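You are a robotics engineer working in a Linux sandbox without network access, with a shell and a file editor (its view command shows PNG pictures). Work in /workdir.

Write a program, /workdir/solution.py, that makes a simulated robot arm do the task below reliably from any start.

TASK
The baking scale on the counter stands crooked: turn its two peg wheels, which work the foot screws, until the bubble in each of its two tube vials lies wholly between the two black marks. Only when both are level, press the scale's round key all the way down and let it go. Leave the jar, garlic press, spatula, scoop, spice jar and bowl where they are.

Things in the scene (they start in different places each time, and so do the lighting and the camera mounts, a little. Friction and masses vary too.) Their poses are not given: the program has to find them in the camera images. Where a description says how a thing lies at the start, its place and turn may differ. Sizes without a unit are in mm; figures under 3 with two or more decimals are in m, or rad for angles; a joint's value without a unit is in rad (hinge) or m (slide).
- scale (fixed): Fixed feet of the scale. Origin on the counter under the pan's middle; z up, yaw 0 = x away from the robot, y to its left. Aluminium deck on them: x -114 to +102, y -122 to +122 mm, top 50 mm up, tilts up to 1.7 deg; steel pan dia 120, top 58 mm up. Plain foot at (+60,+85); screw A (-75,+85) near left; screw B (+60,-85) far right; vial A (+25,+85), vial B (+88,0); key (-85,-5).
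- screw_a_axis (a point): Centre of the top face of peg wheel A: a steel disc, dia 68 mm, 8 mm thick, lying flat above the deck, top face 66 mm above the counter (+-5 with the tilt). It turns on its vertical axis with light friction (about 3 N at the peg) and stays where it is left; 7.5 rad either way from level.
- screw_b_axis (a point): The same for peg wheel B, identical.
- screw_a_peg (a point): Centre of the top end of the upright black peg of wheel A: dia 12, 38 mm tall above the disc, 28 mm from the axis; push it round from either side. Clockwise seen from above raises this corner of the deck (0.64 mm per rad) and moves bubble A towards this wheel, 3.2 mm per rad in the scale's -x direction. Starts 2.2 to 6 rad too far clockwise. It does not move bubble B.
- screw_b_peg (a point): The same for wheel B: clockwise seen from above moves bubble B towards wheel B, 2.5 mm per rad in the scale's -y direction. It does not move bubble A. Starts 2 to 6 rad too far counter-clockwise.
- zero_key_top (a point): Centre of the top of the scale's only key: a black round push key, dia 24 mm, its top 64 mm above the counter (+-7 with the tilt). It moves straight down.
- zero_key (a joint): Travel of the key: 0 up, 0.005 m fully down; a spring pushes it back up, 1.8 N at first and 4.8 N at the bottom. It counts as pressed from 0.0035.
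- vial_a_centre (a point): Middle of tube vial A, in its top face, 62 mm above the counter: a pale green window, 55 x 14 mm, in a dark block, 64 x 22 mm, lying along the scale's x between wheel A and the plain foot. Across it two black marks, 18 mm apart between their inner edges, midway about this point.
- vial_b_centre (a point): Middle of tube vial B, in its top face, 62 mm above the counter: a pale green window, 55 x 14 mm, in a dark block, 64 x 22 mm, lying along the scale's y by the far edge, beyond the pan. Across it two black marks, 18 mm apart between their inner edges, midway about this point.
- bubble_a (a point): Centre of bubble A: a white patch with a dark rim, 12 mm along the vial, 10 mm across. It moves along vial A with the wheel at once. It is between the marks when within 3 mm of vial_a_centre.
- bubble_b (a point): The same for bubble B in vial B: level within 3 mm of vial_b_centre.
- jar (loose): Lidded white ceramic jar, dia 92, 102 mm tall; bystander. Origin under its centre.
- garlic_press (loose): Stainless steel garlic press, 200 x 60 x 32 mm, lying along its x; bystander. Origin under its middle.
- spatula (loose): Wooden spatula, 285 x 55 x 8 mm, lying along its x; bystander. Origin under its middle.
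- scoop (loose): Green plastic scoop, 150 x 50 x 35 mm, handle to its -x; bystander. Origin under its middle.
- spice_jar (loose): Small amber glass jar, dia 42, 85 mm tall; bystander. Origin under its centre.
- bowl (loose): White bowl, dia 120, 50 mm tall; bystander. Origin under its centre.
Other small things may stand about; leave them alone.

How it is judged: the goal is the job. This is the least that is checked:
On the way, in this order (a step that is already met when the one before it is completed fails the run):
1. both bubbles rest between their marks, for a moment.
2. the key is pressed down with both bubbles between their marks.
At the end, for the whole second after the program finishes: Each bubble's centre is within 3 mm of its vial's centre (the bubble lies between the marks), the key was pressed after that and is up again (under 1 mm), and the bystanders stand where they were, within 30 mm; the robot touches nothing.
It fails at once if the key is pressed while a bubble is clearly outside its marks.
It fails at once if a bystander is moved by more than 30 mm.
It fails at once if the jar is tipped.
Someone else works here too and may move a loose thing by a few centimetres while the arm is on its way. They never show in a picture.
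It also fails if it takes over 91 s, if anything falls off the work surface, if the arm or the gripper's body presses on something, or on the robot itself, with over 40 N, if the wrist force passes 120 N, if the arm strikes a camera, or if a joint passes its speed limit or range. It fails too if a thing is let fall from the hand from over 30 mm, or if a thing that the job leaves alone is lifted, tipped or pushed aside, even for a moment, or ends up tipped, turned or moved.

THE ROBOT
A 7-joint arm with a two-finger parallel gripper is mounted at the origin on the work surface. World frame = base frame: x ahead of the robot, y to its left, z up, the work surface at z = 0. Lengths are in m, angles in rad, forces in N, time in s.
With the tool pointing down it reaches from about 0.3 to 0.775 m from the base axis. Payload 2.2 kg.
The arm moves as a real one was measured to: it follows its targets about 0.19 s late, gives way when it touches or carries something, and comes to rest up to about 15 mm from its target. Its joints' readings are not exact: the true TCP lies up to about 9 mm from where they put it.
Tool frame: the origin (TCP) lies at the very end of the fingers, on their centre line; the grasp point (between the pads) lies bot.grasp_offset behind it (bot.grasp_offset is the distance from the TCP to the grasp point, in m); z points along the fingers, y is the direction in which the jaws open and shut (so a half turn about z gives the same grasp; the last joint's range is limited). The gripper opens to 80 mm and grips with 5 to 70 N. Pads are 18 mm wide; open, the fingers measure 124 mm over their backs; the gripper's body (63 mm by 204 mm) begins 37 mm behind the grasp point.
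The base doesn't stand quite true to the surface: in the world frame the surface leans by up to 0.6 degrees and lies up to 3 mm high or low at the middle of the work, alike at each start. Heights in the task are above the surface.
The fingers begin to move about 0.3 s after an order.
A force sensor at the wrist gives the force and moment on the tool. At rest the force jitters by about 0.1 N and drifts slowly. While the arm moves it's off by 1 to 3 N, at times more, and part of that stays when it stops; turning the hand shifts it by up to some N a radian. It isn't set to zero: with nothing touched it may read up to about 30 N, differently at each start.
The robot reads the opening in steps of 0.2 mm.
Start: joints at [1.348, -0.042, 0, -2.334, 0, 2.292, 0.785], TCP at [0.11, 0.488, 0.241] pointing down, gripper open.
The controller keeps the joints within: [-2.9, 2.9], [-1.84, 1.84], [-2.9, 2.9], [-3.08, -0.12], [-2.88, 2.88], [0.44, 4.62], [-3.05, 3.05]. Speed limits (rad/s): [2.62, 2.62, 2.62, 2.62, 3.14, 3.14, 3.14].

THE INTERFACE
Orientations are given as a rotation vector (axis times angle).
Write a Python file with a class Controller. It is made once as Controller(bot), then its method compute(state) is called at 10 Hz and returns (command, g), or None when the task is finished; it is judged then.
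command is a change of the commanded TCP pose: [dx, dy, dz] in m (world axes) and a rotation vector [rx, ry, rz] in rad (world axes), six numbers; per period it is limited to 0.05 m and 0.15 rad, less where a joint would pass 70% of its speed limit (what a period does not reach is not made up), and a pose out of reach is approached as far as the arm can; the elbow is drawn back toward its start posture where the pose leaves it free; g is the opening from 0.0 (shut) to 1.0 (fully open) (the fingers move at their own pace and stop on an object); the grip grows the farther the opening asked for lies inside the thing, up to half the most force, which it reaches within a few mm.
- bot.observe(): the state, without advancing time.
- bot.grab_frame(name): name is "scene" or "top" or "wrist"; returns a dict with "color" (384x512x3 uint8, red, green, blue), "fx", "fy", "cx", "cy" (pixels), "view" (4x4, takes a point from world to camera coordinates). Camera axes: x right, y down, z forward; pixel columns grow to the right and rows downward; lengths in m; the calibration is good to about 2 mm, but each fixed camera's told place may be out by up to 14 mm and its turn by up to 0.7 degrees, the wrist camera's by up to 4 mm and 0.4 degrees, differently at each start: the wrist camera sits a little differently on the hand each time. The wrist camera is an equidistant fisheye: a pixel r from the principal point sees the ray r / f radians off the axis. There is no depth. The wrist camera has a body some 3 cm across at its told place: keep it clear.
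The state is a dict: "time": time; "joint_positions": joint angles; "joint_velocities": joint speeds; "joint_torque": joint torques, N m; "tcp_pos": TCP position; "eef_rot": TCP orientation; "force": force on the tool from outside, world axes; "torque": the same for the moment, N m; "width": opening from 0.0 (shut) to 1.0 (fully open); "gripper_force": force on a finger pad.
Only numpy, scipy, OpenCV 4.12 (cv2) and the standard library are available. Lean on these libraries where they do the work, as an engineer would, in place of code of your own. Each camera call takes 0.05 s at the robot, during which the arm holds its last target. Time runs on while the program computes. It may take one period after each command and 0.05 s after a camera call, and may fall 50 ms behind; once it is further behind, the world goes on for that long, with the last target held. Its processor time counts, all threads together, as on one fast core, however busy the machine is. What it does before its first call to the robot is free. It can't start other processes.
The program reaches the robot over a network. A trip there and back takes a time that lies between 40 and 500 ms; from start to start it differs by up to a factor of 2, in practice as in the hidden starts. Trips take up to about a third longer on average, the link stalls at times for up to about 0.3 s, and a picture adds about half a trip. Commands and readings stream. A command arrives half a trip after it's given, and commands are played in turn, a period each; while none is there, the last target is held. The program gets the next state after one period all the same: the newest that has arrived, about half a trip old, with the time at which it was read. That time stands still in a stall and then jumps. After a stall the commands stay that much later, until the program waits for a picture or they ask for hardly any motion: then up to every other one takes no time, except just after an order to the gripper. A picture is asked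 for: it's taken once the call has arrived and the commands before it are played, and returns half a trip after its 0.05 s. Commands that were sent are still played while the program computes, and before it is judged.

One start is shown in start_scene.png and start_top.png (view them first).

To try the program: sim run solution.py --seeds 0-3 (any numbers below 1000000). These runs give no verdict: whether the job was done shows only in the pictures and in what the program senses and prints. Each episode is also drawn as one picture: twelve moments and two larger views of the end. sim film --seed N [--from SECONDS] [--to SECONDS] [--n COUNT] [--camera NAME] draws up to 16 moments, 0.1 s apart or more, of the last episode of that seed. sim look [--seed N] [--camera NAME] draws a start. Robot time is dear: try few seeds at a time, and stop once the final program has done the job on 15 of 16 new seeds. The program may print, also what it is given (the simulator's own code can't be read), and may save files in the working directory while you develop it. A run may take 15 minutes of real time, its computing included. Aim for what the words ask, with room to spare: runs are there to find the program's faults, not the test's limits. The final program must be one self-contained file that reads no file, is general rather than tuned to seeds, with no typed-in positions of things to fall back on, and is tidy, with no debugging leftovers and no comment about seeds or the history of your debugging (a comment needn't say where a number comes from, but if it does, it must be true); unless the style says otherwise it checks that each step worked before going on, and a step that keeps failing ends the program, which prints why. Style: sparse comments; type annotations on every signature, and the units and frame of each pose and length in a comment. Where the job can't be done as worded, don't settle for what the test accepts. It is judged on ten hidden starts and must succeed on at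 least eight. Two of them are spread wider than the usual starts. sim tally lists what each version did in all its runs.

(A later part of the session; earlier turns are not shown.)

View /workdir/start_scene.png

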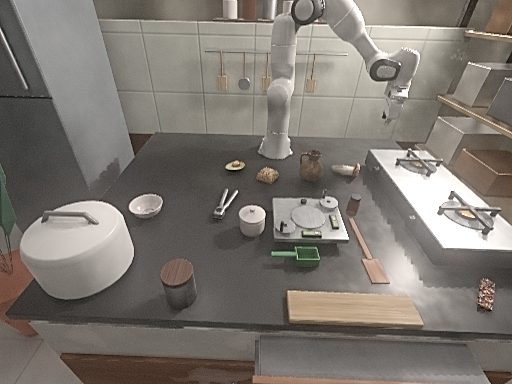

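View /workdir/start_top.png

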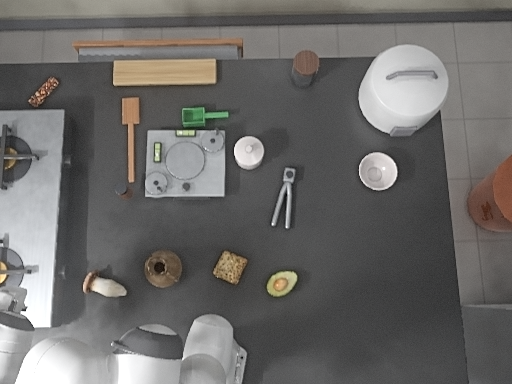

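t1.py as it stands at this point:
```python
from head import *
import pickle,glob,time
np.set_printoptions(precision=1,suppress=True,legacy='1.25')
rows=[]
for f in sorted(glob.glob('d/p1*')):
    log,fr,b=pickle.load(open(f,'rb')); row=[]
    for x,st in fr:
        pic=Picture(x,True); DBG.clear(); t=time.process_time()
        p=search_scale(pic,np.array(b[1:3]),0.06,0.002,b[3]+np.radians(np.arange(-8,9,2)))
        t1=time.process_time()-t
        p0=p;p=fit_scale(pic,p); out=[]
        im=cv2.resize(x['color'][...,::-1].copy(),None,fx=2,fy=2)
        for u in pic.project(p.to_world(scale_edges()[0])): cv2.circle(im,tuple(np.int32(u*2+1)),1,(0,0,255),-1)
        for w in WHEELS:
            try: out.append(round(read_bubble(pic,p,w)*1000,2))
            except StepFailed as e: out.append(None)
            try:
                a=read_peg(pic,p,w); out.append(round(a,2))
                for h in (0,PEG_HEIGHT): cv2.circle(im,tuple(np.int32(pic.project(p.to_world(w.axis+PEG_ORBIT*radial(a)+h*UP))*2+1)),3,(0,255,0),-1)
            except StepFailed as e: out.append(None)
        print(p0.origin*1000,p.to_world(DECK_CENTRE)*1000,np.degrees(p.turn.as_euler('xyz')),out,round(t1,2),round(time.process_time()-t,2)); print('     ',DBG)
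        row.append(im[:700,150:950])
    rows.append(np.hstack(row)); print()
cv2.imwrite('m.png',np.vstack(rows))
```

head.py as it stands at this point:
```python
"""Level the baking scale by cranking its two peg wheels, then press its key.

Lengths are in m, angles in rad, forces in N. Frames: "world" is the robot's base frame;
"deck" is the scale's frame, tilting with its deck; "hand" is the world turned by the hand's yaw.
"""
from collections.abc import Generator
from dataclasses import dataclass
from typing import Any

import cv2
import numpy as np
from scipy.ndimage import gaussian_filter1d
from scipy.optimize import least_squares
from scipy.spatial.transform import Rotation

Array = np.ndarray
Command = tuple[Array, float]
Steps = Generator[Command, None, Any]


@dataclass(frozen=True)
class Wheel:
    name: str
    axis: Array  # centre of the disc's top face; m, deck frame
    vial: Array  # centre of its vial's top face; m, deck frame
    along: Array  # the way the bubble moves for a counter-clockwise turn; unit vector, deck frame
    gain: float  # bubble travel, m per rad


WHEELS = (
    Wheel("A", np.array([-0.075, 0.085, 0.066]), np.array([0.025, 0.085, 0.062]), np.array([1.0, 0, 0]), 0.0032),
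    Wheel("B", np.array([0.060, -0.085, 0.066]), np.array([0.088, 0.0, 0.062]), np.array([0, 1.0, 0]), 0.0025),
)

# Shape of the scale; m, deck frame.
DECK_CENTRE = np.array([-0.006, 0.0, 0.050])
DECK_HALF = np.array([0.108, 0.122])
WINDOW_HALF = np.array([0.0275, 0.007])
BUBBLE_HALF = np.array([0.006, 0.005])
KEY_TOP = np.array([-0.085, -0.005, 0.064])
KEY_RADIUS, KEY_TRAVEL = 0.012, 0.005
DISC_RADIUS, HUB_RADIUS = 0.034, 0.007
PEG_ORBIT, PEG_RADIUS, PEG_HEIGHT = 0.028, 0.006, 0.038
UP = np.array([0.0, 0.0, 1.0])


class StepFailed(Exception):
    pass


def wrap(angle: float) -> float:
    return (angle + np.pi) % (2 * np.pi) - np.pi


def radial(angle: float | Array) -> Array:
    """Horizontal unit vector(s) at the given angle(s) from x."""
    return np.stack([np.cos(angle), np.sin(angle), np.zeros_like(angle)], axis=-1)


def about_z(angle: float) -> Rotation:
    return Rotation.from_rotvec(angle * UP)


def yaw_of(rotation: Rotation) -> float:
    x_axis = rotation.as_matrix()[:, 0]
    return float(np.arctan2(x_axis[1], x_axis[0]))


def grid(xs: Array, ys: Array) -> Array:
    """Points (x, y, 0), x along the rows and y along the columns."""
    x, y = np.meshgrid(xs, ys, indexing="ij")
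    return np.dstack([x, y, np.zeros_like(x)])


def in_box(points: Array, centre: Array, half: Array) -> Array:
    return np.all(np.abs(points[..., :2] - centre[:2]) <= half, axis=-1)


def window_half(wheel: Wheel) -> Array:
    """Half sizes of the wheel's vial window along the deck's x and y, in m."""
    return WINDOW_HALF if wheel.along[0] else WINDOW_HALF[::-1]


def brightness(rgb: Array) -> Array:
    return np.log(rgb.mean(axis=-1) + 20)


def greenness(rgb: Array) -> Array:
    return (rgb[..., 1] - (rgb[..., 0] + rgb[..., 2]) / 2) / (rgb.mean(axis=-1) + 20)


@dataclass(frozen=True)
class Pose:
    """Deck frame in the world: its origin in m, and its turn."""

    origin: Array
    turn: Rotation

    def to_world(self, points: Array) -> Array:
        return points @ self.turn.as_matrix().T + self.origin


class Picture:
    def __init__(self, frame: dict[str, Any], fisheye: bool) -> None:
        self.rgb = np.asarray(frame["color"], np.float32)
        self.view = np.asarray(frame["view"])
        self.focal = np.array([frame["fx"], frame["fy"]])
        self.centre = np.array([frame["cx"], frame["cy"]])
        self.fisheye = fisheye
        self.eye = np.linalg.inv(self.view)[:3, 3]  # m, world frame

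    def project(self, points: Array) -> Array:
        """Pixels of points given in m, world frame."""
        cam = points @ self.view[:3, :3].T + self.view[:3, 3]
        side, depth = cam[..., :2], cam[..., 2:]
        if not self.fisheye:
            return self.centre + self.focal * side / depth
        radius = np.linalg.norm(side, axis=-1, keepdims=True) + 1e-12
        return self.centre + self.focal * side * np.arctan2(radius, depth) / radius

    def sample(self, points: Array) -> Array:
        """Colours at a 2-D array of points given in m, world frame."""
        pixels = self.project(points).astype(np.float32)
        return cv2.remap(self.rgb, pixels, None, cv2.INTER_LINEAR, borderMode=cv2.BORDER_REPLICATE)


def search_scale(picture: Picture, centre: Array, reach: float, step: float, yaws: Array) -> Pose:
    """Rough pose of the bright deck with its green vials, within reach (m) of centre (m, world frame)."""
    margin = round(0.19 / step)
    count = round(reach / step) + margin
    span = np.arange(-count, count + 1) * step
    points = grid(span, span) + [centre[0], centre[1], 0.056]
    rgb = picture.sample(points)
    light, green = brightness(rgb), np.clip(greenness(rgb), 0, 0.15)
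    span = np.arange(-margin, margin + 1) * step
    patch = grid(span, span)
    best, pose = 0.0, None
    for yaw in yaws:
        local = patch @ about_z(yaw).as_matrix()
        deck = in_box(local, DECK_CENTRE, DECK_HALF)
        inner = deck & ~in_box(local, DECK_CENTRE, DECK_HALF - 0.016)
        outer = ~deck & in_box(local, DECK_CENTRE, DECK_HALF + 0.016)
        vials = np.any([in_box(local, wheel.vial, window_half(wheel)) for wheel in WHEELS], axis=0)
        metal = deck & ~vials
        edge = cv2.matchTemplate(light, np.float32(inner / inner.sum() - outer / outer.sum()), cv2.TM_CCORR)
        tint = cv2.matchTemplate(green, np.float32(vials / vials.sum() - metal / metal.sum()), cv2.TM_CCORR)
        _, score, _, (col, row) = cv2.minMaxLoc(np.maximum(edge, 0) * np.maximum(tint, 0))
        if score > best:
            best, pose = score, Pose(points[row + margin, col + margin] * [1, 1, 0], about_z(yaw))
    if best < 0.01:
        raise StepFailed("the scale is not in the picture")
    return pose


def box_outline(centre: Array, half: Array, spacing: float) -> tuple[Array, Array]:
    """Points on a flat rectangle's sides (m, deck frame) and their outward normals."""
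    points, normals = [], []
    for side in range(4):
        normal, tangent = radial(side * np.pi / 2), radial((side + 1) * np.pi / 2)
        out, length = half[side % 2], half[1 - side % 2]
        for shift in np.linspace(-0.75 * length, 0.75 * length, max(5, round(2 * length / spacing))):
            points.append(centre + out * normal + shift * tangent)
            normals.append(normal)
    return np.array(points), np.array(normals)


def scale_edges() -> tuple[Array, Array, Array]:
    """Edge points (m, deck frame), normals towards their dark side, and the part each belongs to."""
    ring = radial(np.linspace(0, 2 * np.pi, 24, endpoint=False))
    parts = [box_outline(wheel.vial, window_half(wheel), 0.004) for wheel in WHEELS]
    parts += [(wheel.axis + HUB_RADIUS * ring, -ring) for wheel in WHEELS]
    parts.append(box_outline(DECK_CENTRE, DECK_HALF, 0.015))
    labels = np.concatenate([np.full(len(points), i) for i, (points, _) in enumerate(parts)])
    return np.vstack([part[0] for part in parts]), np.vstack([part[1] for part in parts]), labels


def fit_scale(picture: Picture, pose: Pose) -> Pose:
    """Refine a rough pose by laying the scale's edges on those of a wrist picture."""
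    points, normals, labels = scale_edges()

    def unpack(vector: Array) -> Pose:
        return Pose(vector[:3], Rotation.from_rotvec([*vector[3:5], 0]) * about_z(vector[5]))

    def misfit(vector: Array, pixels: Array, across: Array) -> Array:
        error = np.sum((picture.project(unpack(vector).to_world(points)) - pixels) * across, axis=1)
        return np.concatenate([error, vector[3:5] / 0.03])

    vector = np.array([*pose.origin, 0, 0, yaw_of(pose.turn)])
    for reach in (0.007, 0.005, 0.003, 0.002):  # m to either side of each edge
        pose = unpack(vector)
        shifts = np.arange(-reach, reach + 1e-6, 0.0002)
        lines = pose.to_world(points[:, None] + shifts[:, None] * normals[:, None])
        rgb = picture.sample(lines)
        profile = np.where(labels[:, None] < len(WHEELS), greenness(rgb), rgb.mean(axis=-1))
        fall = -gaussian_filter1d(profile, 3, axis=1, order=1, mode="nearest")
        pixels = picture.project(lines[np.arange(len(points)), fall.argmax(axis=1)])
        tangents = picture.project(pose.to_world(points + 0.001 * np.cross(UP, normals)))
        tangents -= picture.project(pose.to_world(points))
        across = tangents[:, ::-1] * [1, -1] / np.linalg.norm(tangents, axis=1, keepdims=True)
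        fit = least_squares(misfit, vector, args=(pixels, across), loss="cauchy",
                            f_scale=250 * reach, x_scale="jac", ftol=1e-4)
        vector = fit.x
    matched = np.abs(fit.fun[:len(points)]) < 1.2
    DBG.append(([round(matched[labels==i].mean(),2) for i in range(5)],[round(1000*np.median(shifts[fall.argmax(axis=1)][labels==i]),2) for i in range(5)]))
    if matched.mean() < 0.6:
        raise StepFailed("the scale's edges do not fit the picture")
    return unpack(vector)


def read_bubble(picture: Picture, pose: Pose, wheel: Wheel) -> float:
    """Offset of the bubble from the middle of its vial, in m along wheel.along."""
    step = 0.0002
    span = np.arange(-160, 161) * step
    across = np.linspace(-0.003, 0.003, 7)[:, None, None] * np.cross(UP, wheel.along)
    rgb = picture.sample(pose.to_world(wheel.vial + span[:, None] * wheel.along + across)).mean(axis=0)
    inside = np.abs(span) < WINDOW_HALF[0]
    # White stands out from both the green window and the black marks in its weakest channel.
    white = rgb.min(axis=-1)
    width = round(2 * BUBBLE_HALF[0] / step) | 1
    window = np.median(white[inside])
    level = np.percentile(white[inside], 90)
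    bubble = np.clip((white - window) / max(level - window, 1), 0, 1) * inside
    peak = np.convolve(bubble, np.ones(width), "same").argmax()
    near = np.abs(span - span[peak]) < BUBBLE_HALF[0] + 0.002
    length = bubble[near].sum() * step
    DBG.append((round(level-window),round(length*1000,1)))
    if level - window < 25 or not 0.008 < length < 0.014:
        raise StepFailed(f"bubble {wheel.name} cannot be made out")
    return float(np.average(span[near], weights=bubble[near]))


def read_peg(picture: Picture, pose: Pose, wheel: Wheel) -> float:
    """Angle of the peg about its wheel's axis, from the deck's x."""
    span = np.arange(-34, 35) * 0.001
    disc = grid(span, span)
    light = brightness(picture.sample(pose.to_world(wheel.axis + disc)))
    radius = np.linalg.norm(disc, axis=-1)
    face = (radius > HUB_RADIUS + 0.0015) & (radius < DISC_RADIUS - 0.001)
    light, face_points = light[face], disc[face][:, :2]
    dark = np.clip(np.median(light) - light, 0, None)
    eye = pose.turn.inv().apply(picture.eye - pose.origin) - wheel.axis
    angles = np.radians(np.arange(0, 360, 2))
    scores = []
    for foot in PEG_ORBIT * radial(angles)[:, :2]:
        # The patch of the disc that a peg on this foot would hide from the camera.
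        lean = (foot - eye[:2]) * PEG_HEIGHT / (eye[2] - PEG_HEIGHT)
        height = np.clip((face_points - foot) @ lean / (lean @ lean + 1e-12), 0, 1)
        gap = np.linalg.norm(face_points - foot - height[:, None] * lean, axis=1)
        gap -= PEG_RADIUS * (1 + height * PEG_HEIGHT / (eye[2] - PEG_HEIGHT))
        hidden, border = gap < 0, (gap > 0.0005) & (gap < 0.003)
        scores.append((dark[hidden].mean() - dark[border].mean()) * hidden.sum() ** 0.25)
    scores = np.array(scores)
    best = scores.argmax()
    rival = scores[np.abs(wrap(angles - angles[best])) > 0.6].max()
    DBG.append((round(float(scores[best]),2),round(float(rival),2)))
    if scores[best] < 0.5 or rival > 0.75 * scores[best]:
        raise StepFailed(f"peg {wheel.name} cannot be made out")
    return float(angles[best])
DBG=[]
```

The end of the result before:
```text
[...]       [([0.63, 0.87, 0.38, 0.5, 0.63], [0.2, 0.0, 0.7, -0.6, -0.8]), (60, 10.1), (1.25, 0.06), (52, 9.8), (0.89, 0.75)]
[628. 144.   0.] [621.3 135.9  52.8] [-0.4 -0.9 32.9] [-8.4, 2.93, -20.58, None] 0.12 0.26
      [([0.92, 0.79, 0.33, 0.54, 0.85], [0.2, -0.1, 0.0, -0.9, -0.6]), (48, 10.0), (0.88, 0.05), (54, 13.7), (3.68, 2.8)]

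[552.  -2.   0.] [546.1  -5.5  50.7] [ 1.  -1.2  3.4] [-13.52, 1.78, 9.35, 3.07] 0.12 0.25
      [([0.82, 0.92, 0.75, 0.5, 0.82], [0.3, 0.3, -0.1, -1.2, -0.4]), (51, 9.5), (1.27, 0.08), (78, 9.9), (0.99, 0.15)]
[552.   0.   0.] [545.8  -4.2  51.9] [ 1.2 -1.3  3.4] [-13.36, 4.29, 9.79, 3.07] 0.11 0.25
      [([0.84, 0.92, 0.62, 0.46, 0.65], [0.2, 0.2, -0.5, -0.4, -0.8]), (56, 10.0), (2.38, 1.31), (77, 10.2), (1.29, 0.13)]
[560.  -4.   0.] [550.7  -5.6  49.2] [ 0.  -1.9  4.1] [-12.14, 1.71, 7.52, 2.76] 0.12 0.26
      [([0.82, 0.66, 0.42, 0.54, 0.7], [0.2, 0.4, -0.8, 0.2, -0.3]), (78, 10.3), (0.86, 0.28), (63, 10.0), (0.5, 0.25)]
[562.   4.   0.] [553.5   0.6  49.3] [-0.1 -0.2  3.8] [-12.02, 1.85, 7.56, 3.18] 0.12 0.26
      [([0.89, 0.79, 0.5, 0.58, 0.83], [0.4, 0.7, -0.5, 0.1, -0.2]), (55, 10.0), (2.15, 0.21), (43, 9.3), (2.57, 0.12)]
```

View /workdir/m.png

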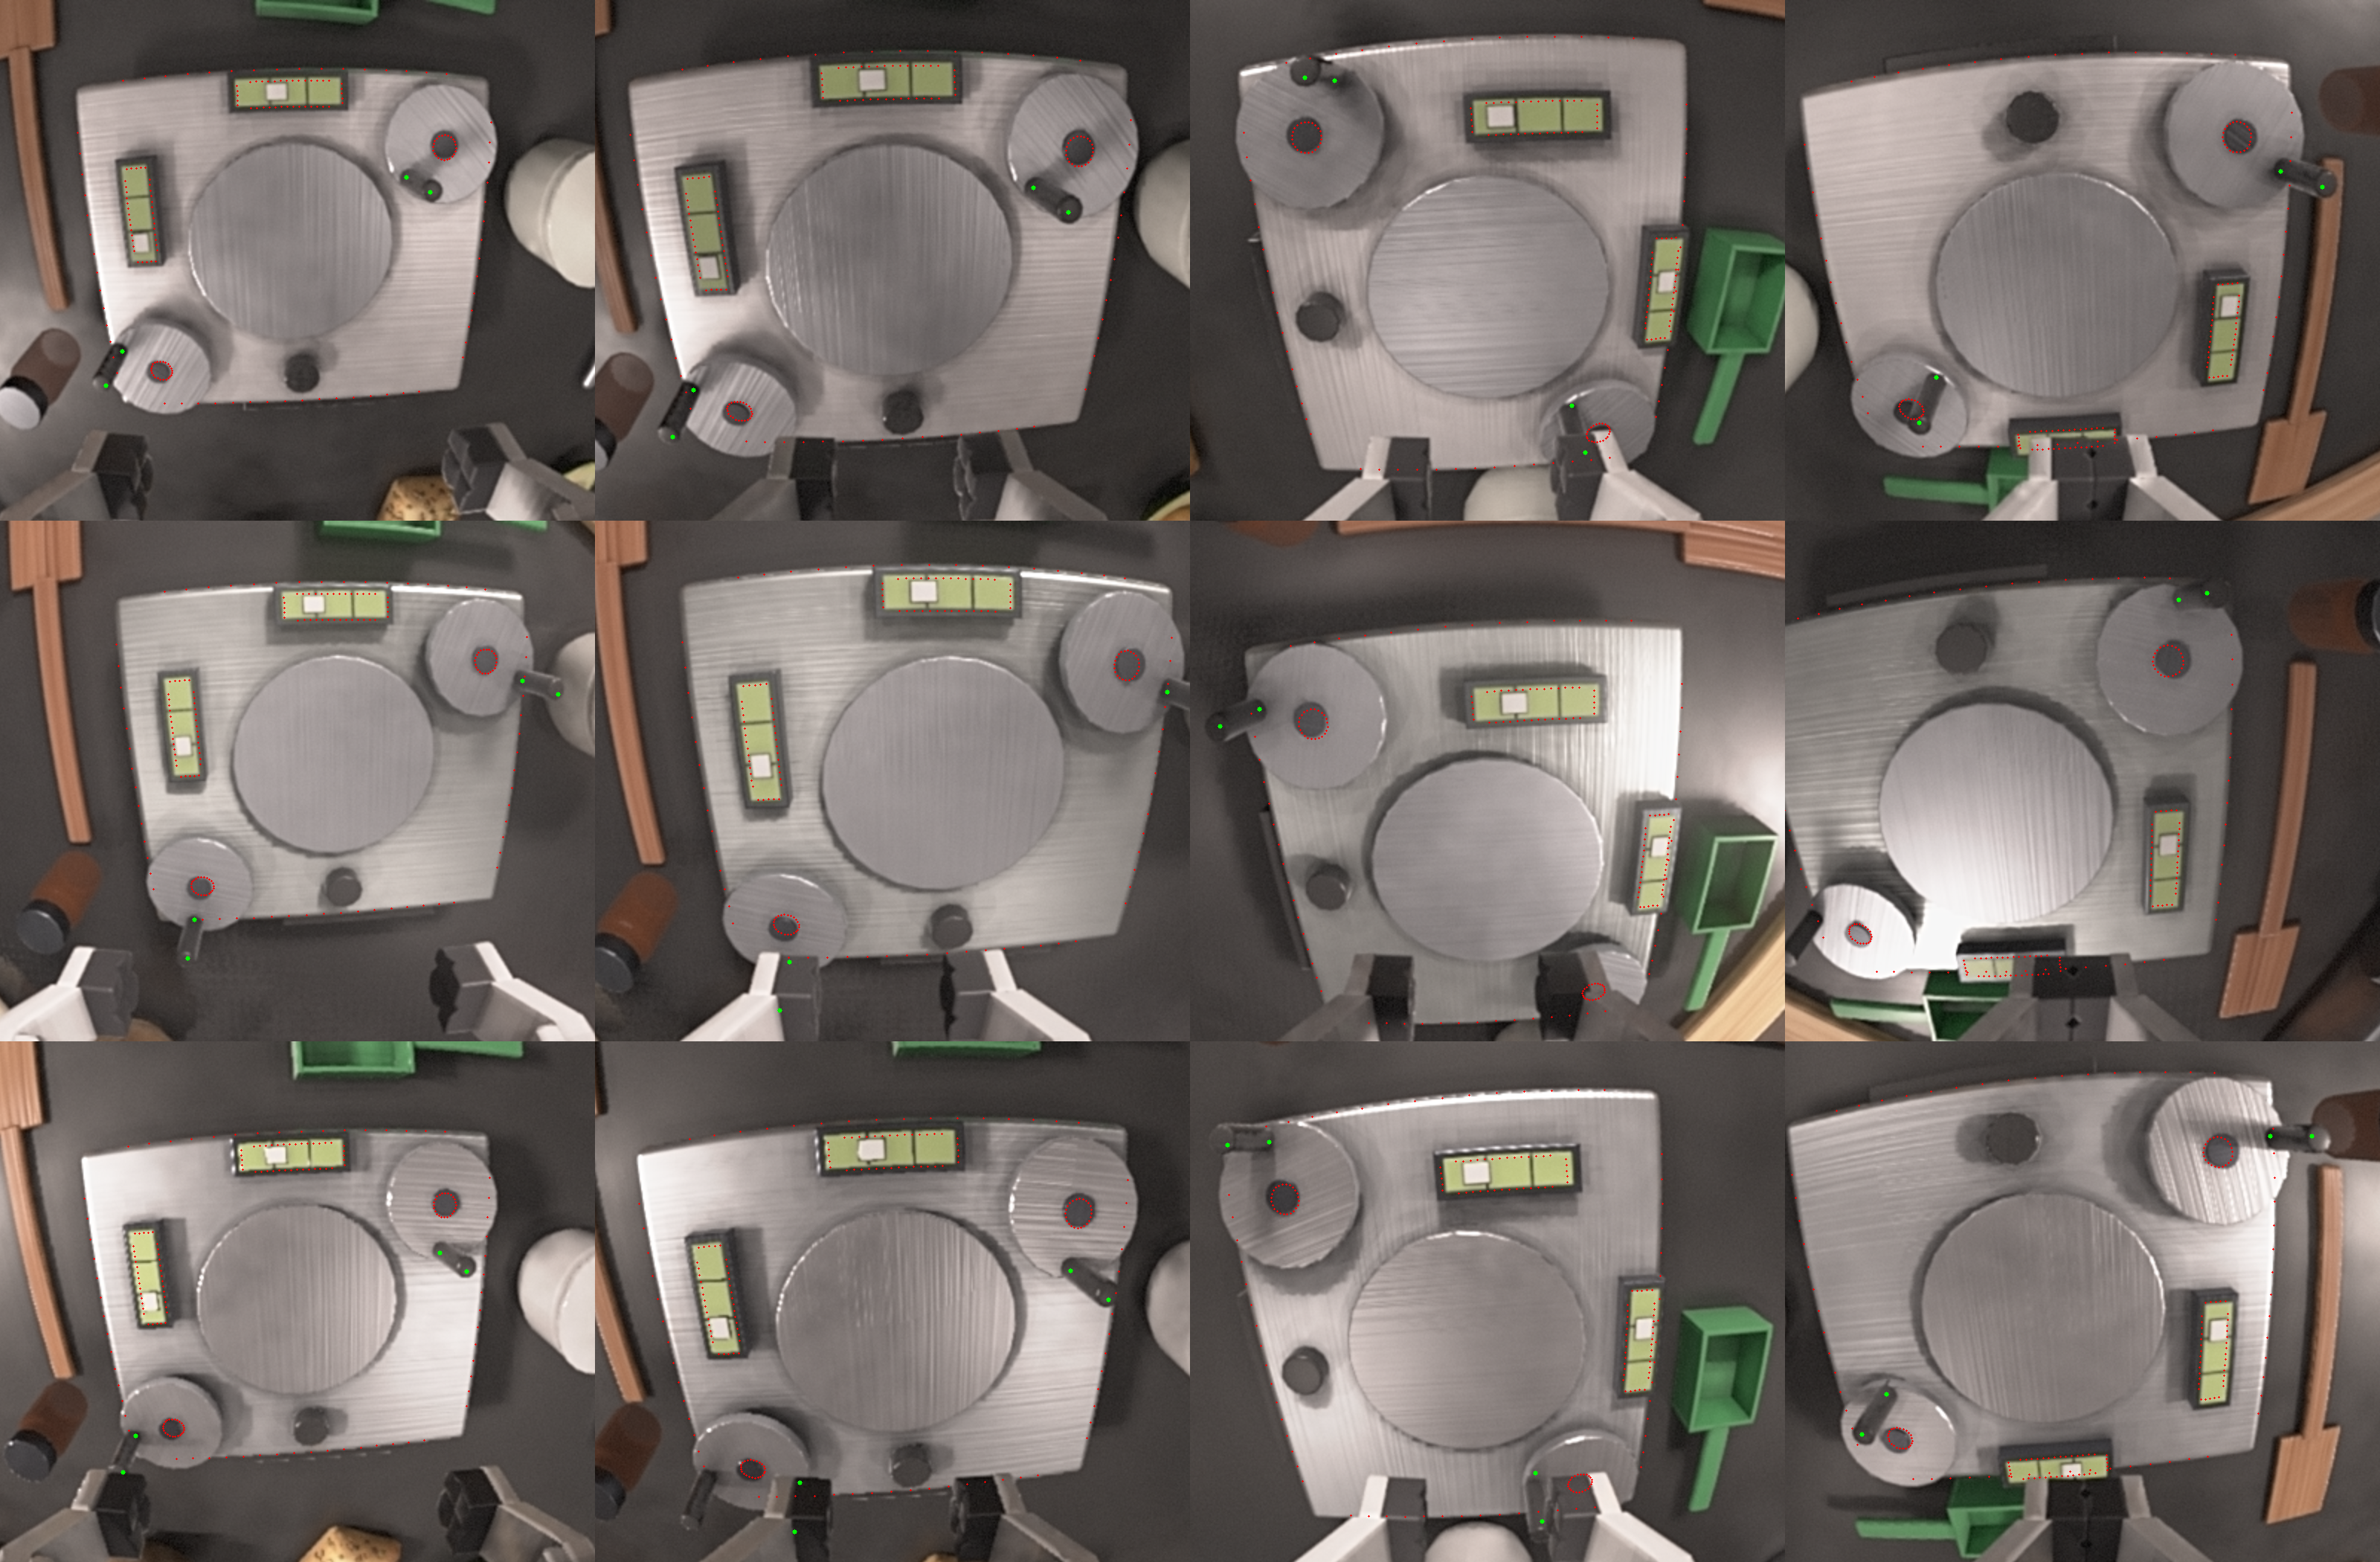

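```bash
cd /workdir; python3 - <<'E'
s=open('head.py').read()
s=s.replace("""        rgb = picture.sample(lines)
        profile = np.where(labels[:, None] < len(WHEELS), greenness(rgb), rgb.mean(axis=-1))
""","""        profile = picture.sample(lines)[..., 1]
""")
s=s.replace("wheel.axis + HUB_RADIUS * ring","wheel.axis + HUB_HEIGHT * UP + HUB_RADIUS * ring").replace("DISC_RADIUS, HUB_RADIUS = 0.034, 0.007","DISC_RADIUS, HUB_RADIUS, HUB_HEIGHT = 0.034, 0.007, 0.002")
s=s.replace("    matched = np.abs","    DBG2.append((picture,pixels,across,vector))\n    matched = np.abs")+"DBG2=[]\n"
s=s.replace("(0.007, 0.005, 0.003, 0.002)","(0.004, 0.003, 0.002)")
open('head.py','w').write(s)
E
cat >> t1.py <<'E'
pts,nrm,lab=scale_edges()
def res(v):
    P=pts.copy(); hub=(lab==2)|(lab==3); win=lab<2; dk=lab==4
    P[hub]+=v[0]*UP-v[1]*nrm[hub]; P[win]+=v[2]*UP+v[3]*nrm[win]; P[dk]+=v[4]*nrm[dk]
    out=[]
    for i,(pic,px,ac,_) in enumerate(DBG2):
        w=v[5+6*i:11+6*i]; p=Pose(w[:3],Rotation.from_rotvec([*w[3:5],0])*about_z(w[5]))
        out.append(np.sum((pic.project(p.to_world(P))-px)*ac,axis=1))
    return np.concatenate(out)
r=least_squares(res,np.r_[np.zeros(5),np.concatenate([d[3] for d in DBG2])],loss='cauchy',f_scale=0.5,x_scale='jac')
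print('hub dz,dr, win dz,dn, deck dn',np.round(r.x[:5]*1000,2).tolist(),np.median(abs(r.fun)))
E
python3 t1.py
```

```text
[582. -28.   0.] [576.6 -28.3  54.6] [  0.8  -1.1 -17.8] [-17.36, 1.05, 6.13, 2.27] 0.1 0.23
      [([1.0, 1.0, 0.75, 0.46, 0.68], [0.2, 0.3, -1.0, -1.2, -0.5]), (73, 10.2), (3.18, 0.8), (80, 9.8), (1.8, 0.41)]
[582. -26.   0.] [576.3 -27.5  55.1] [  0.7  -1.2 -17.7] [-17.48, 1.05, 6.16, 2.27] 0.12 0.24
      [([1.0, 1.0, 0.5, 0.42, 0.55], [0.2, 0.0, -1.0, -1.1, -0.7]), (65, 10.2), (3.32, 0.81), (70, 9.8), (2.07, 1.1)]
[588. -32.   0.] [580.  -29.5  52.5] [  0.6   0.1 -17.4] [-17.01, 1.01, 4.65, 2.27] 0.12 0.24
      [([0.87, 0.84, 0.54, 0.67, 0.85], [0.3, 0.4, -0.8, -0.1, -0.2]), (78, 10.4), (1.21, 0.07), (74, 9.9), (0.83, 0.58)]
[590. -26.   0.] [582.2 -25.   52.4] [ -1.   -0.8 -18. ] [-15.61, 1.01, -15.39, 2.41] 0.12 0.25
      [([0.58, 0.74, 0.38, 0.58, 0.75], [0.7, 0.0, -1.3, -1.3, -0.4]), (68, 10.4), (1.4, 0.09), (89, 12.0), (1.79, 0.03)]

[622. 140.   0.] [616.7 136.8  55.9] [ 0.2 -2.3 32.7] [-10.52, 2.9, 10.96, 4.26] 0.12 0.26
      [([1.0, 1.0, 0.62, 0.54, 0.5], [0.4, 0.0, -0.8, -1.0, -0.9]), (80, 9.9), (1.27, 0.03), (86, 9.9), (0.96, 0.06)]
[620. 142.   0.] [616.  137.8  55.6] [ 0.2 -2.  32.8] [-10.59, 3.11, 10.77, 4.26] 0.13 0.28
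      [([1.0, 1.0, 0.46, 0.54, 0.53], [0.2, 0.2, -1.2, -1.2, -1.2]), (80, 10.2), (0.88, 0.21), (87, 9.8), (1.0, 0.07)]
[626. 138.   0.] [617.9 134.9  53.4] [-0.2 -0.9 32.9] [-10.55, 2.86, 9.23, None] 0.13 0.28
      [([1.0, 0.84, 0.38, 0.33, 0.72], [0.2, 0.2, -1.2, 0.2, -0.2]), (66, 10.1), (1.24, 0.01), (72, 9.9), (0.91, 0.76)]
[628. 144.   0.] [621.8 138.3  50.7] [-1.3 -3.  32.3] [-9.45, 3.0, -20.58, 4.15] 0.13 0.27
      [([0.84, 0.82, 0.25, 0.5, 0.78], [0.4, -0.4, 0.3, -1.2, -0.4]), (59, 10.0), (0.59, 0.04), (78, 13.7), (3.56, 2.56)]

[552.  -2.   0.] [547.3  -4.1  52.7] [ 0.8 -1.2  3.3] [-14.57, 1.82, 8.36, 3.11] 0.12 0.24
      [([1.0, 1.0, 0.92, 0.42, 0.67], [0.2, 0.4, -1.0, -1.4, -0.6]), (78, 10.2), (1.3, -0.01), (91, 10.1), (1.05, 0.12)]
[552.   0.   0.] [546.8  -2.8  52.9] [ 1.1 -0.8  3.4] [-14.27, 4.33, 8.46, 3.14] 0.12 0.24
      [([1.0, 1.0, 0.71, 0.33, 0.58], [0.0, 0.2, -0.8, -1.4, -0.4]), (81, 10.1), (1.8, 1.22), (88, 10.3), (1.44, 0.16)]
[560.  -4.   0.] [551.8  -4.5  50.1] [-0.3 -2.4  3.9] [-13.51, 1.82, 7.46, None] 0.12 0.23
      [([0.63, 1.0, 0.5, 0.46, 0.45], [0.4, 0.2, -0.6, -0.3, -0.8]), (87, 10.3), (0.8, 0.21), (88, 10.0), (0.46, 0.26)]
[562.   4.   0.] [553.4   1.7  50.8] [-0.8 -0.6  3.3] [-12.95, 1.88, 7.16, 3.18] 0.11 0.23
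      [([0.68, 0.79, 0.46, 0.5, 0.85], [0.5, 0.2, -0.8, -1.2, -0.6]), (77, 10.3), (2.36, 0.23), (72, 9.6), (2.5, 0.18)]

hub dz,dr, win dz,dn, deck dn [-0.03, 0.99, 1.0, 0.2, -1.09] 0.22096742993058643
```

```bash
cd /workdir; python3 - <<'E'
s=open('head.py').read()
s=s.replace("0.034, 0.007, 0.002","0.034, 0.008, 0.002")
s=s.replace("box_outline(wheel.vial, window_half","box_outline(wheel.vial + WINDOW_RISE * UP, window_half")
s=s.replace("box_outline(DECK_CENTRE, DECK_HALF, 0.015)","box_outline(DECK_CENTRE, DECK_HALF - DECK_BEVEL, 0.015)")
s=s.replace("WINDOW_HALF = ","DECK_BEVEL, WINDOW_RISE = 0.001, 0.001\nWINDOW_HALF = ",1)
s=s.replace("wheel.vial + span[:, None]","wheel.vial + WINDOW_RISE * UP + span[:, None]")
s=s.replace("""    DBG.append((round(level""","""    slope = gaussian_filter1d(rgb[:, 1], 3, order=1)
    ends = [span[np.argmax(-side * slope * (np.abs(span - side * WINDOW_HALF[0]) < 0.0025))] for side in (-1, 1)]
    DBG.append(np.round(np.array(ends)*1000,1))
    DBG.append((round(level""")
s=s.replace("weights=bubble[near]))","weights=bubble[near]) - np.mean(ends))")
open('head.py','w').write(s)
E
python3 t1.py
```

```text
[582. -28.   0.] [576.6 -28.8  55. ] [  0.5  -0.4 -17.4] [-17.08, 1.01, 6.24, 2.34] 0.12 0.25
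      [([1.0, 1.0, 1.0, 1.0, 0.95], [0.2, 0.2, -0.1, -0.2, -0.2]), array([-27.6,  27.8]), (73, 10.1), (2.95, 0.59), array([-27.8,  27.2]), (80, 9.8), (1.93, 0.44)]
[582. -26.   0.] [576.2 -27.8  54.9] [  0.6  -0.4 -17.4] [-17.14, 1.05, 6.27, 2.3] 0.12 0.25
      [([1.0, 1.0, 1.0, 1.0, 0.77], [0.2, 0.2, -0.2, -0.2, 0.0]), array([-27.6,  27.8]), (65, 10.1), (3.06, 0.8), array([-27.8,  27.2]), (70, 9.8), (2.14, 1.22)]
[588. -32.   0.] [579.5 -29.   53.7] [  0.7  -0.2 -17.3] [-16.42, 0.94, 5.63, 2.27] 0.13 0.27
      [([1.0, 1.0, 0.96, 0.62, 0.78], [0.2, 0.3, -0.2, 0.0, 0.0]), array([-27.6,  27.8]), (78, 10.2), (1.19, 0.0), array([-28. ,  27.6]), (77, 9.8), (0.78, 0.55)]
[590. -26.   0.] [581.  -26.   53.9] [  0.2   0.2 -17.4] [-16.19, 0.98, -14.59, 2.37] 0.13 0.27
      [([1.0, 0.87, 0.96, 0.83, 0.85], [0.5, 0.4, -0.1, -0.1, -0.1]), array([-27.8,  28.2]), (70, 10.3), (1.44, 0.09), array([-28. ,  27.6]), (91, 12.0), (2.06, 0.02)]

[622. 140.   0.] [616.4 136.7  55.6] [-0.1 -0.9 32.6] [-10.8, 2.9, 11.01, 4.26] 0.12 0.24
      [([1.0, 1.0, 1.0, 0.92, 0.9], [0.2, 0.0, -0.2, -0.4, -0.4]), array([-27.6,  27.8]), (80, 9.8), (1.36, 0.02), array([-27.6,  27.2]), (86, 10.0), (1.04, 0.07)]
[620. 142.   0.] [615.7 137.9  55. ] [ 0.6 -0.8 32.6] [-10.74, 3.11, 10.96, 4.26] 0.1 0.21
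      [([1.0, 1.0, 1.0, 0.88, 0.65], [0.2, 0.2, -0.4, -0.6, -0.4]), array([-27.6,  27.6]), (81, 10.1), (0.8, 0.22), array([-27.6,  27.4]), (87, 9.9), (1.13, 0.01)]
[626. 138.   0.] [616.6 134.8  55.4] [-0.1 -0.7 32.6] [-10.23, 2.9, 10.58, None] 0.1 0.22
      [([1.0, 1.0, 1.0, 0.54, 0.55], [0.2, 0.0, -0.2, -1.0, 0.0]), array([-27.4,  27.6]), (66, 9.9), (1.3, 0.0), array([-27.4,  27.2]), (72, 9.8), (0.84, 0.72)]
[628. 144.   0.] [620.  136.1  54.6] [-0.3 -1.2 32.6] [-9.61, 2.93, -19.81, None] 0.09 0.19
      [([1.0, 0.71, 0.92, 0.92, 0.58], [0.2, -0.6, -0.3, -0.4, -0.5]), array([-27.4,  27.6]), (60, 9.9), (1.07, 0.05), array([-29.8,  28.2]), (54, 13.7), (3.63, 3.16)]

[552.  -2.   0.] [547.6  -4.4  53. ] [ 0.3 -0.7  3.6] [-14.6, 1.82, 8.16, 3.14] 0.09 0.19
      [([1.0, 1.0, 0.96, 0.96, 0.88], [0.2, 0.2, -0.2, -0.2, -0.2]), array([-27.6,  27.8]), (78, 10.2), (1.32, -0.01), array([-27.6,  27.6]), (91, 10.2), (1.09, 0.1)]
[552.   0.   0.] [547.1  -3.2  52.8] [ 0.3 -0.7  3.7] [-14.3, 4.29, 8.22, 3.11] 0.1 0.2
      [([1.0, 1.0, 0.92, 0.96, 0.78], [0.2, 0.2, -0.2, -0.4, -0.3]), array([-27.6,  27.8]), (80, 10.1), (1.92, 1.33), array([-27.6,  27.6]), (88, 10.3), (1.44, 0.17)]
[560.  -4.   0.] [551.4  -4.5  51. ] [-0.2 -1.3  4. ] [-14.02, 1.78, 7.49, 2.9] 0.09 0.2
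      [([0.76, 1.0, 0.92, 0.58, 0.78], [0.3, 0.2, -0.3, 0.1, -0.6]), array([-27. ,  28.6]), (87, 10.2), (0.8, 0.26), array([-27.8,  27.6]), (87, 10.0), (0.51, 0.25)]
[562.   4.   0.] [552.5   0.7  51.7] [-0.1 -0.3  3.5] [-13.59, 1.82, 8.24, 3.11] 0.1 0.19
      [([0.97, 0.95, 0.96, 0.92, 0.83], [0.3, 0.4, -0.2, -0.4, -0.2]), array([-27.4,  28.6]), (77, 10.2), (2.4, 0.23), array([-28.2,  27.6]), (76, 9.5), (2.62, 0.07)]

hub dz,dr, win dz,dn, deck dn [0.88, 0.2, 1.33, 0.2, -0.19] 0.27080028752105023
```

```bash
cd /workdir; python3 -c "
import numpy as np,pickle,glob
np.set_printoptions(precision=1,suppress=True,linewidth=200)
log,fr,b=pickle.load(open(sorted(glob.glob('d/p1*'))[0],'rb'))
for st,p,y in log[25:90]: print(round(st['time'],2),p*1000,(st['tcp_pos']-p)*1000,round(y,2),round(abs(st['joint_velocities']).max(),3),round(st['joint_velocities'][6],3),st['force'],round(st['width'],2))
"
```

```text
2.75 [490.1  77.3 231.9] [-52.7  43.    3.3] -0.01 0.368 0.045 [ 11.3  15.2 -28.4] 1.0
2.85 [506.1  60.  231.6] [-50.9  41.1   3.2] -0.07 0.403 0.03 [ 10.9  12.4 -26. ] 1.0
2.95 [521.1  43.9 231.3] [-48.5  38.9   2.9] -0.12 0.421 0.028 [ 11.2  13.7 -26.2] 1.0
3.05 [534.7  29.1 231. ] [-45.4  36.4   2.4] -0.17 0.428 0.033 [ 10.4  12.  -25.7] 1.0
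3.15 [547.   15.9 230.7] [-41.7  33.5   1.8] -0.22 0.424 0.043 [ 11.   13.4 -27.4] 1.0
3.25 [557.8   4.3 230.5] [-37.4  30.1   1.2] -0.26 0.413 0.053 [ 10.7  12.7 -26.4] 1.0
3.35 [566.9  -5.5 230.3] [-32.7  25.9   0.3] -0.29 0.399 0.061 [ 10.1  11.4 -26.6] 1.0
3.45 [574.2 -13.4 230.2] [-28.2  21.   -0.4] -0.31 0.377 0.063 [ 10.1  12.8 -25.8] 1.0
3.55 [579.5 -19.2 230.1] [-23.5  15.4  -0.9] -0.33 0.341 0.066 [ 11.   11.7 -27.9] 1.0
3.65 [582.9 -22.8 230. ] [-18.4   9.8  -1.2] -0.34 0.291 0.071 [  9.9  12.5 -27.5] 1.0
3.75 [584. -24. 230.] [-12.9   4.4  -1.6] -0.35 0.228 0.071 [ 10.5  12.5 -27.4] 1.0
3.85 [584. -24. 230.] [-8.   0.3 -2.1] -0.35 0.178 0.058 [ 10.9  12.2 -26.7] 1.0
3.95 [584. -24. 230.] [-5.1 -1.6 -2.6] -0.35 0.145 0.044 [ 10.3  12.7 -27.1] 1.0
4.04 [584. -24. 230.] [-3.8 -1.6 -3. ] -0.35 0.135 0.034 [ 10.3  12.9 -26.8] 1.0
4.15 [584. -24. 230.] [-3.2 -0.8 -3.1] -0.35 0.125 0.023 [ 10.2  12.8 -26.9] 1.0
4.25 [584. -24. 230.] [-2.9  0.  -3.2] -0.35 0.124 0.018 [ 10.5  12.6 -26.7] 1.0
4.35 [584. -24. 230.] [-2.7  0.5 -3.3] -0.35 0.117 0.012 [ 10.3  12.4 -27.3] 1.0
4.45 [584. -24. 230.] [-2.5  0.7 -3.5] -0.35 0.111 0.007 [ 10.4  12.8 -27.4] 1.0
4.55 [584. -24. 230.] [-2.4  0.9 -3.7] -0.35 0.109 0.009 [ 10.4  12.8 -27. ] 1.0
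4.79 [584.  -24.  227.2] [-2.1  1.3 -1.3] -0.35 0.052 0.002 [ 10.1  12.5 -27.1] 1.0
4.89 [584.  -24.  220.1] [-2.1  1.3  5.8] -0.35 0.051 0.003 [ 10.2  12.5 -27.2] 1.0
4.99 [584.  -24.  210.3] [-2.2  1.6 15. ] -0.35 0.084 0.004 [ 10.6  12.4 -26.6] 1.0
5.09 [584.  -24.  199.7] [-2.7  1.9 22.7] -0.35 0.098 0.0 [  9.9  12.7 -27.1] 0.98
5.19 [584.  -24.  189.9] [-3.8  1.9 26.2] -0.35 0.137 0.001 [  9.7  11.4 -26.7] 0.87
5.29 [584.  -24.  182.8] [-3.9  1.6 24.3] -0.35 0.178 0.0 [ 10.8  12.1 -27. ] 0.75
5.38 [584. -24. 180.] [-3.6  1.2 17.4] -0.35 0.189 -0.003 [ 10.2  13.1 -27. ] 0.64
5.49 [584. -24. 180.] [-3.4  1.   6.8] -0.35 0.149 -0.001 [ 10.1  12.1 -27. ] 0.51
5.58 [584. -24. 180.] [-3.2  1.   0.7] -0.35 0.093 0.001 [ 10.   12.6 -27.2] 0.42
5.69 [584. -24. 180.] [-3.   1.1 -2.2] -0.35 0.074 0.003 [ 10.3  12.5 -27.2] 0.4
5.79 [584. -24. 180.] [-2.7  1.3 -2.3] -0.35 0.068 0.003 [ 10.4  12.3 -27. ] 0.4
5.89 [584. -24. 180.] [-2.7  1.4 -2.5] -0.35 0.066 0.004 [ 10.3  12.5 -26.9] 0.4
5.99 [584. -24. 180.] [-2.6  1.5 -2.7] -0.35 0.062 0.006 [ 10.6  12.9 -27.2] 0.4
6.09 [584. -24. 180.] [-2.6  1.7 -2.8] -0.35 0.062 0.007 [ 10.5  12.8 -27.3] 0.4
6.19 [584. -24. 180.] [-2.5  1.8 -3. ] -0.35 0.06 0.013 [ 10.3  12.7 -27.4] 0.4
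6.43 [584. -24. 180.] [-2.5  1.8 -3.2] -0.33 0.03 0.004 [ 10.3  12.7 -27.1] 0.4
6.53 [584. -24. 180.] [-2.5  1.7 -3.3] -0.29 0.034 -0.0 [ 10.3  12.4 -27. ] 0.4
6.63 [584. -24. 180.] [-2.5  2.1 -3.4] -0.22 0.071 -0.07 [ 10.2  12.7 -27. ] 0.4
6.73 [584. -24. 180.] [-2.5  2.8 -3.6] -0.13 0.362 -0.362 [ 10.2  12.5 -26.9] 0.4
6.83 [584. -24. 180.] [-2.4  3.3 -3.8] -0.02 0.619 -0.619 [ 10.6  12.6 -26.8] 0.4
6.93 [584. -24. 180.] [-2.4  3.5 -4. ] 0.1 0.833 -0.833 [ 10.3  13.3 -26.4] 0.4
7.03 [584. -24. 180.] [-2.4  3.2 -4.3] 0.23 1.006 -1.006 [ 11.   12.4 -26.8] 0.4
7.13 [584. -24. 180.] [-2.3  3.  -4.5] 0.37 1.138 -1.138 [  9.8  14.  -26. ] 0.4
7.23 [584. -24. 180.] [-2.2  2.8 -4.6] 0.51 1.235 -1.235 [ 10.4  15.1 -27.3] 0.4
7.33 [584. -24. 180.] [-2.1  2.8 -4.7] 0.64 1.291 -1.291 [ 10.6  13.9 -27.1] 0.4
7.43 [584. -24. 180.] [-2.1  2.7 -4.8] 0.77 1.314 -1.314 [  9.9  15.3 -26.9] 0.4
7.53 [584. -24. 180.] [-2.   2.8 -4.8] 0.89 1.297 -1.297 [ 10.2  15.6 -27.1] 0.4
7.62 [584. -24. 180.] [-2.   2.8 -4.8] 1.0 1.247 -1.247 [  9.3  15.4 -28. ] 0.4
7.73 [584. -24. 180.] [-1.9  2.8 -4.7] 1.09 1.153 -1.153 [  9.1  16.5 -26.8] 0.4
7.83 [584. -24. 180.] [-1.9  2.8 -4.7] 1.16 1.025 -1.025 [  9.4  16.2 -26.7] 0.4
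7.93 [584. -24. 180.] [-1.9  2.8 -4.6] 1.21 0.859 -0.859 [  8.9  17.2 -26.4] 0.4
8.03 [584. -24. 180.] [-1.8  2.7 -4.6] 1.22 0.658 -0.658 [  8.8  15.6 -27.2] 0.4
8.13 [584. -24. 180.] [-1.8  2.7 -4.5] 1.22 0.416 -0.416 [  8.5  15.8 -27.1] 0.4
8.23 [584. -24. 180.] [-1.8  2.8 -4.5] 1.22 0.205 -0.205 [  8.4  15.9 -26.3] 0.4
8.32 [584. -24. 180.] [-1.8  2.7 -4.5] 1.22 0.093 -0.093 [  8.4  15.3 -26.4] 0.4
8.43 [584. -24. 180.] [-1.8  2.8 -4.5] 1.22 0.037 -0.037 [  8.2  15.7 -26.7] 0.4
8.53 [584. -24. 180.] [-1.8  2.8 -4.5] 1.22 0.017 -0.017 [  8.4  16.2 -26.7] 0.4
8.63 [584. -24. 180.] [-1.8  2.8 -4.5] 1.22 0.007 -0.007 [  8.5  15.8 -27. ] 0.4
8.73 [584. -24. 180.] [-1.8  2.8 -4.5] 1.22 0.005 -0.005 [  8.7  16.  -26.7] 0.4
8.83 [584. -24. 180.] [-1.8  2.8 -4.5] 1.22 0.002 -0.002 [  8.4  15.9 -26.7] 0.4
9.07 [584. -24. 180.] [-1.8  2.7 -4.5] 1.24 0.002 -0.002 [  8.5  15.9 -26.7] 0.4
9.18 [584. -24. 180.] [-1.8  2.7 -4.5] 1.28 0.063 -0.063 [  8.4  15.9 -26.6] 0.4
9.28 [584. -24. 180.] [-1.8  2.8 -4.5] 1.35 0.233 -0.233 [  8.5  16.1 -26.2] 0.4
9.38 [584. -24. 180.] [-1.8  2.8 -4.5] 1.44 0.454 -0.454 [  8.5  16.1 -26.8] 0.38
9.45 [584. -24. 180.] [-1.8  2.8 -4.5] 1.55 0.622 -0.622 [  8.3  16.2 -26.4] 0.3
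9.57 [584. -24. 180.] [-1.8  2.9 -4.5] 1.67 0.863 -0.863 [  8.4  16.  -27.1] 0.15
```

```bash
cd /workdir; python3 -c "
import cv2,numpy as np,pickle,glob
st,fr=pickle.load(open(glob.glob('d/s0*')[0],'rb'))
a=cv2.resize(fr['top']['color'][190:320,100:230,::-1],None,fx=5,fy=5,interpolation=cv2.INTER_CUBIC)
b=cv2.resize(fr['scene']['color'][120:250,250:380,::-1],None,fx=5,fy=5,interpolation=cv2.INTER_CUBIC)
cv2.imwrite('m.png',np.hstack([a,b]))"
```

View /workdir/m.png

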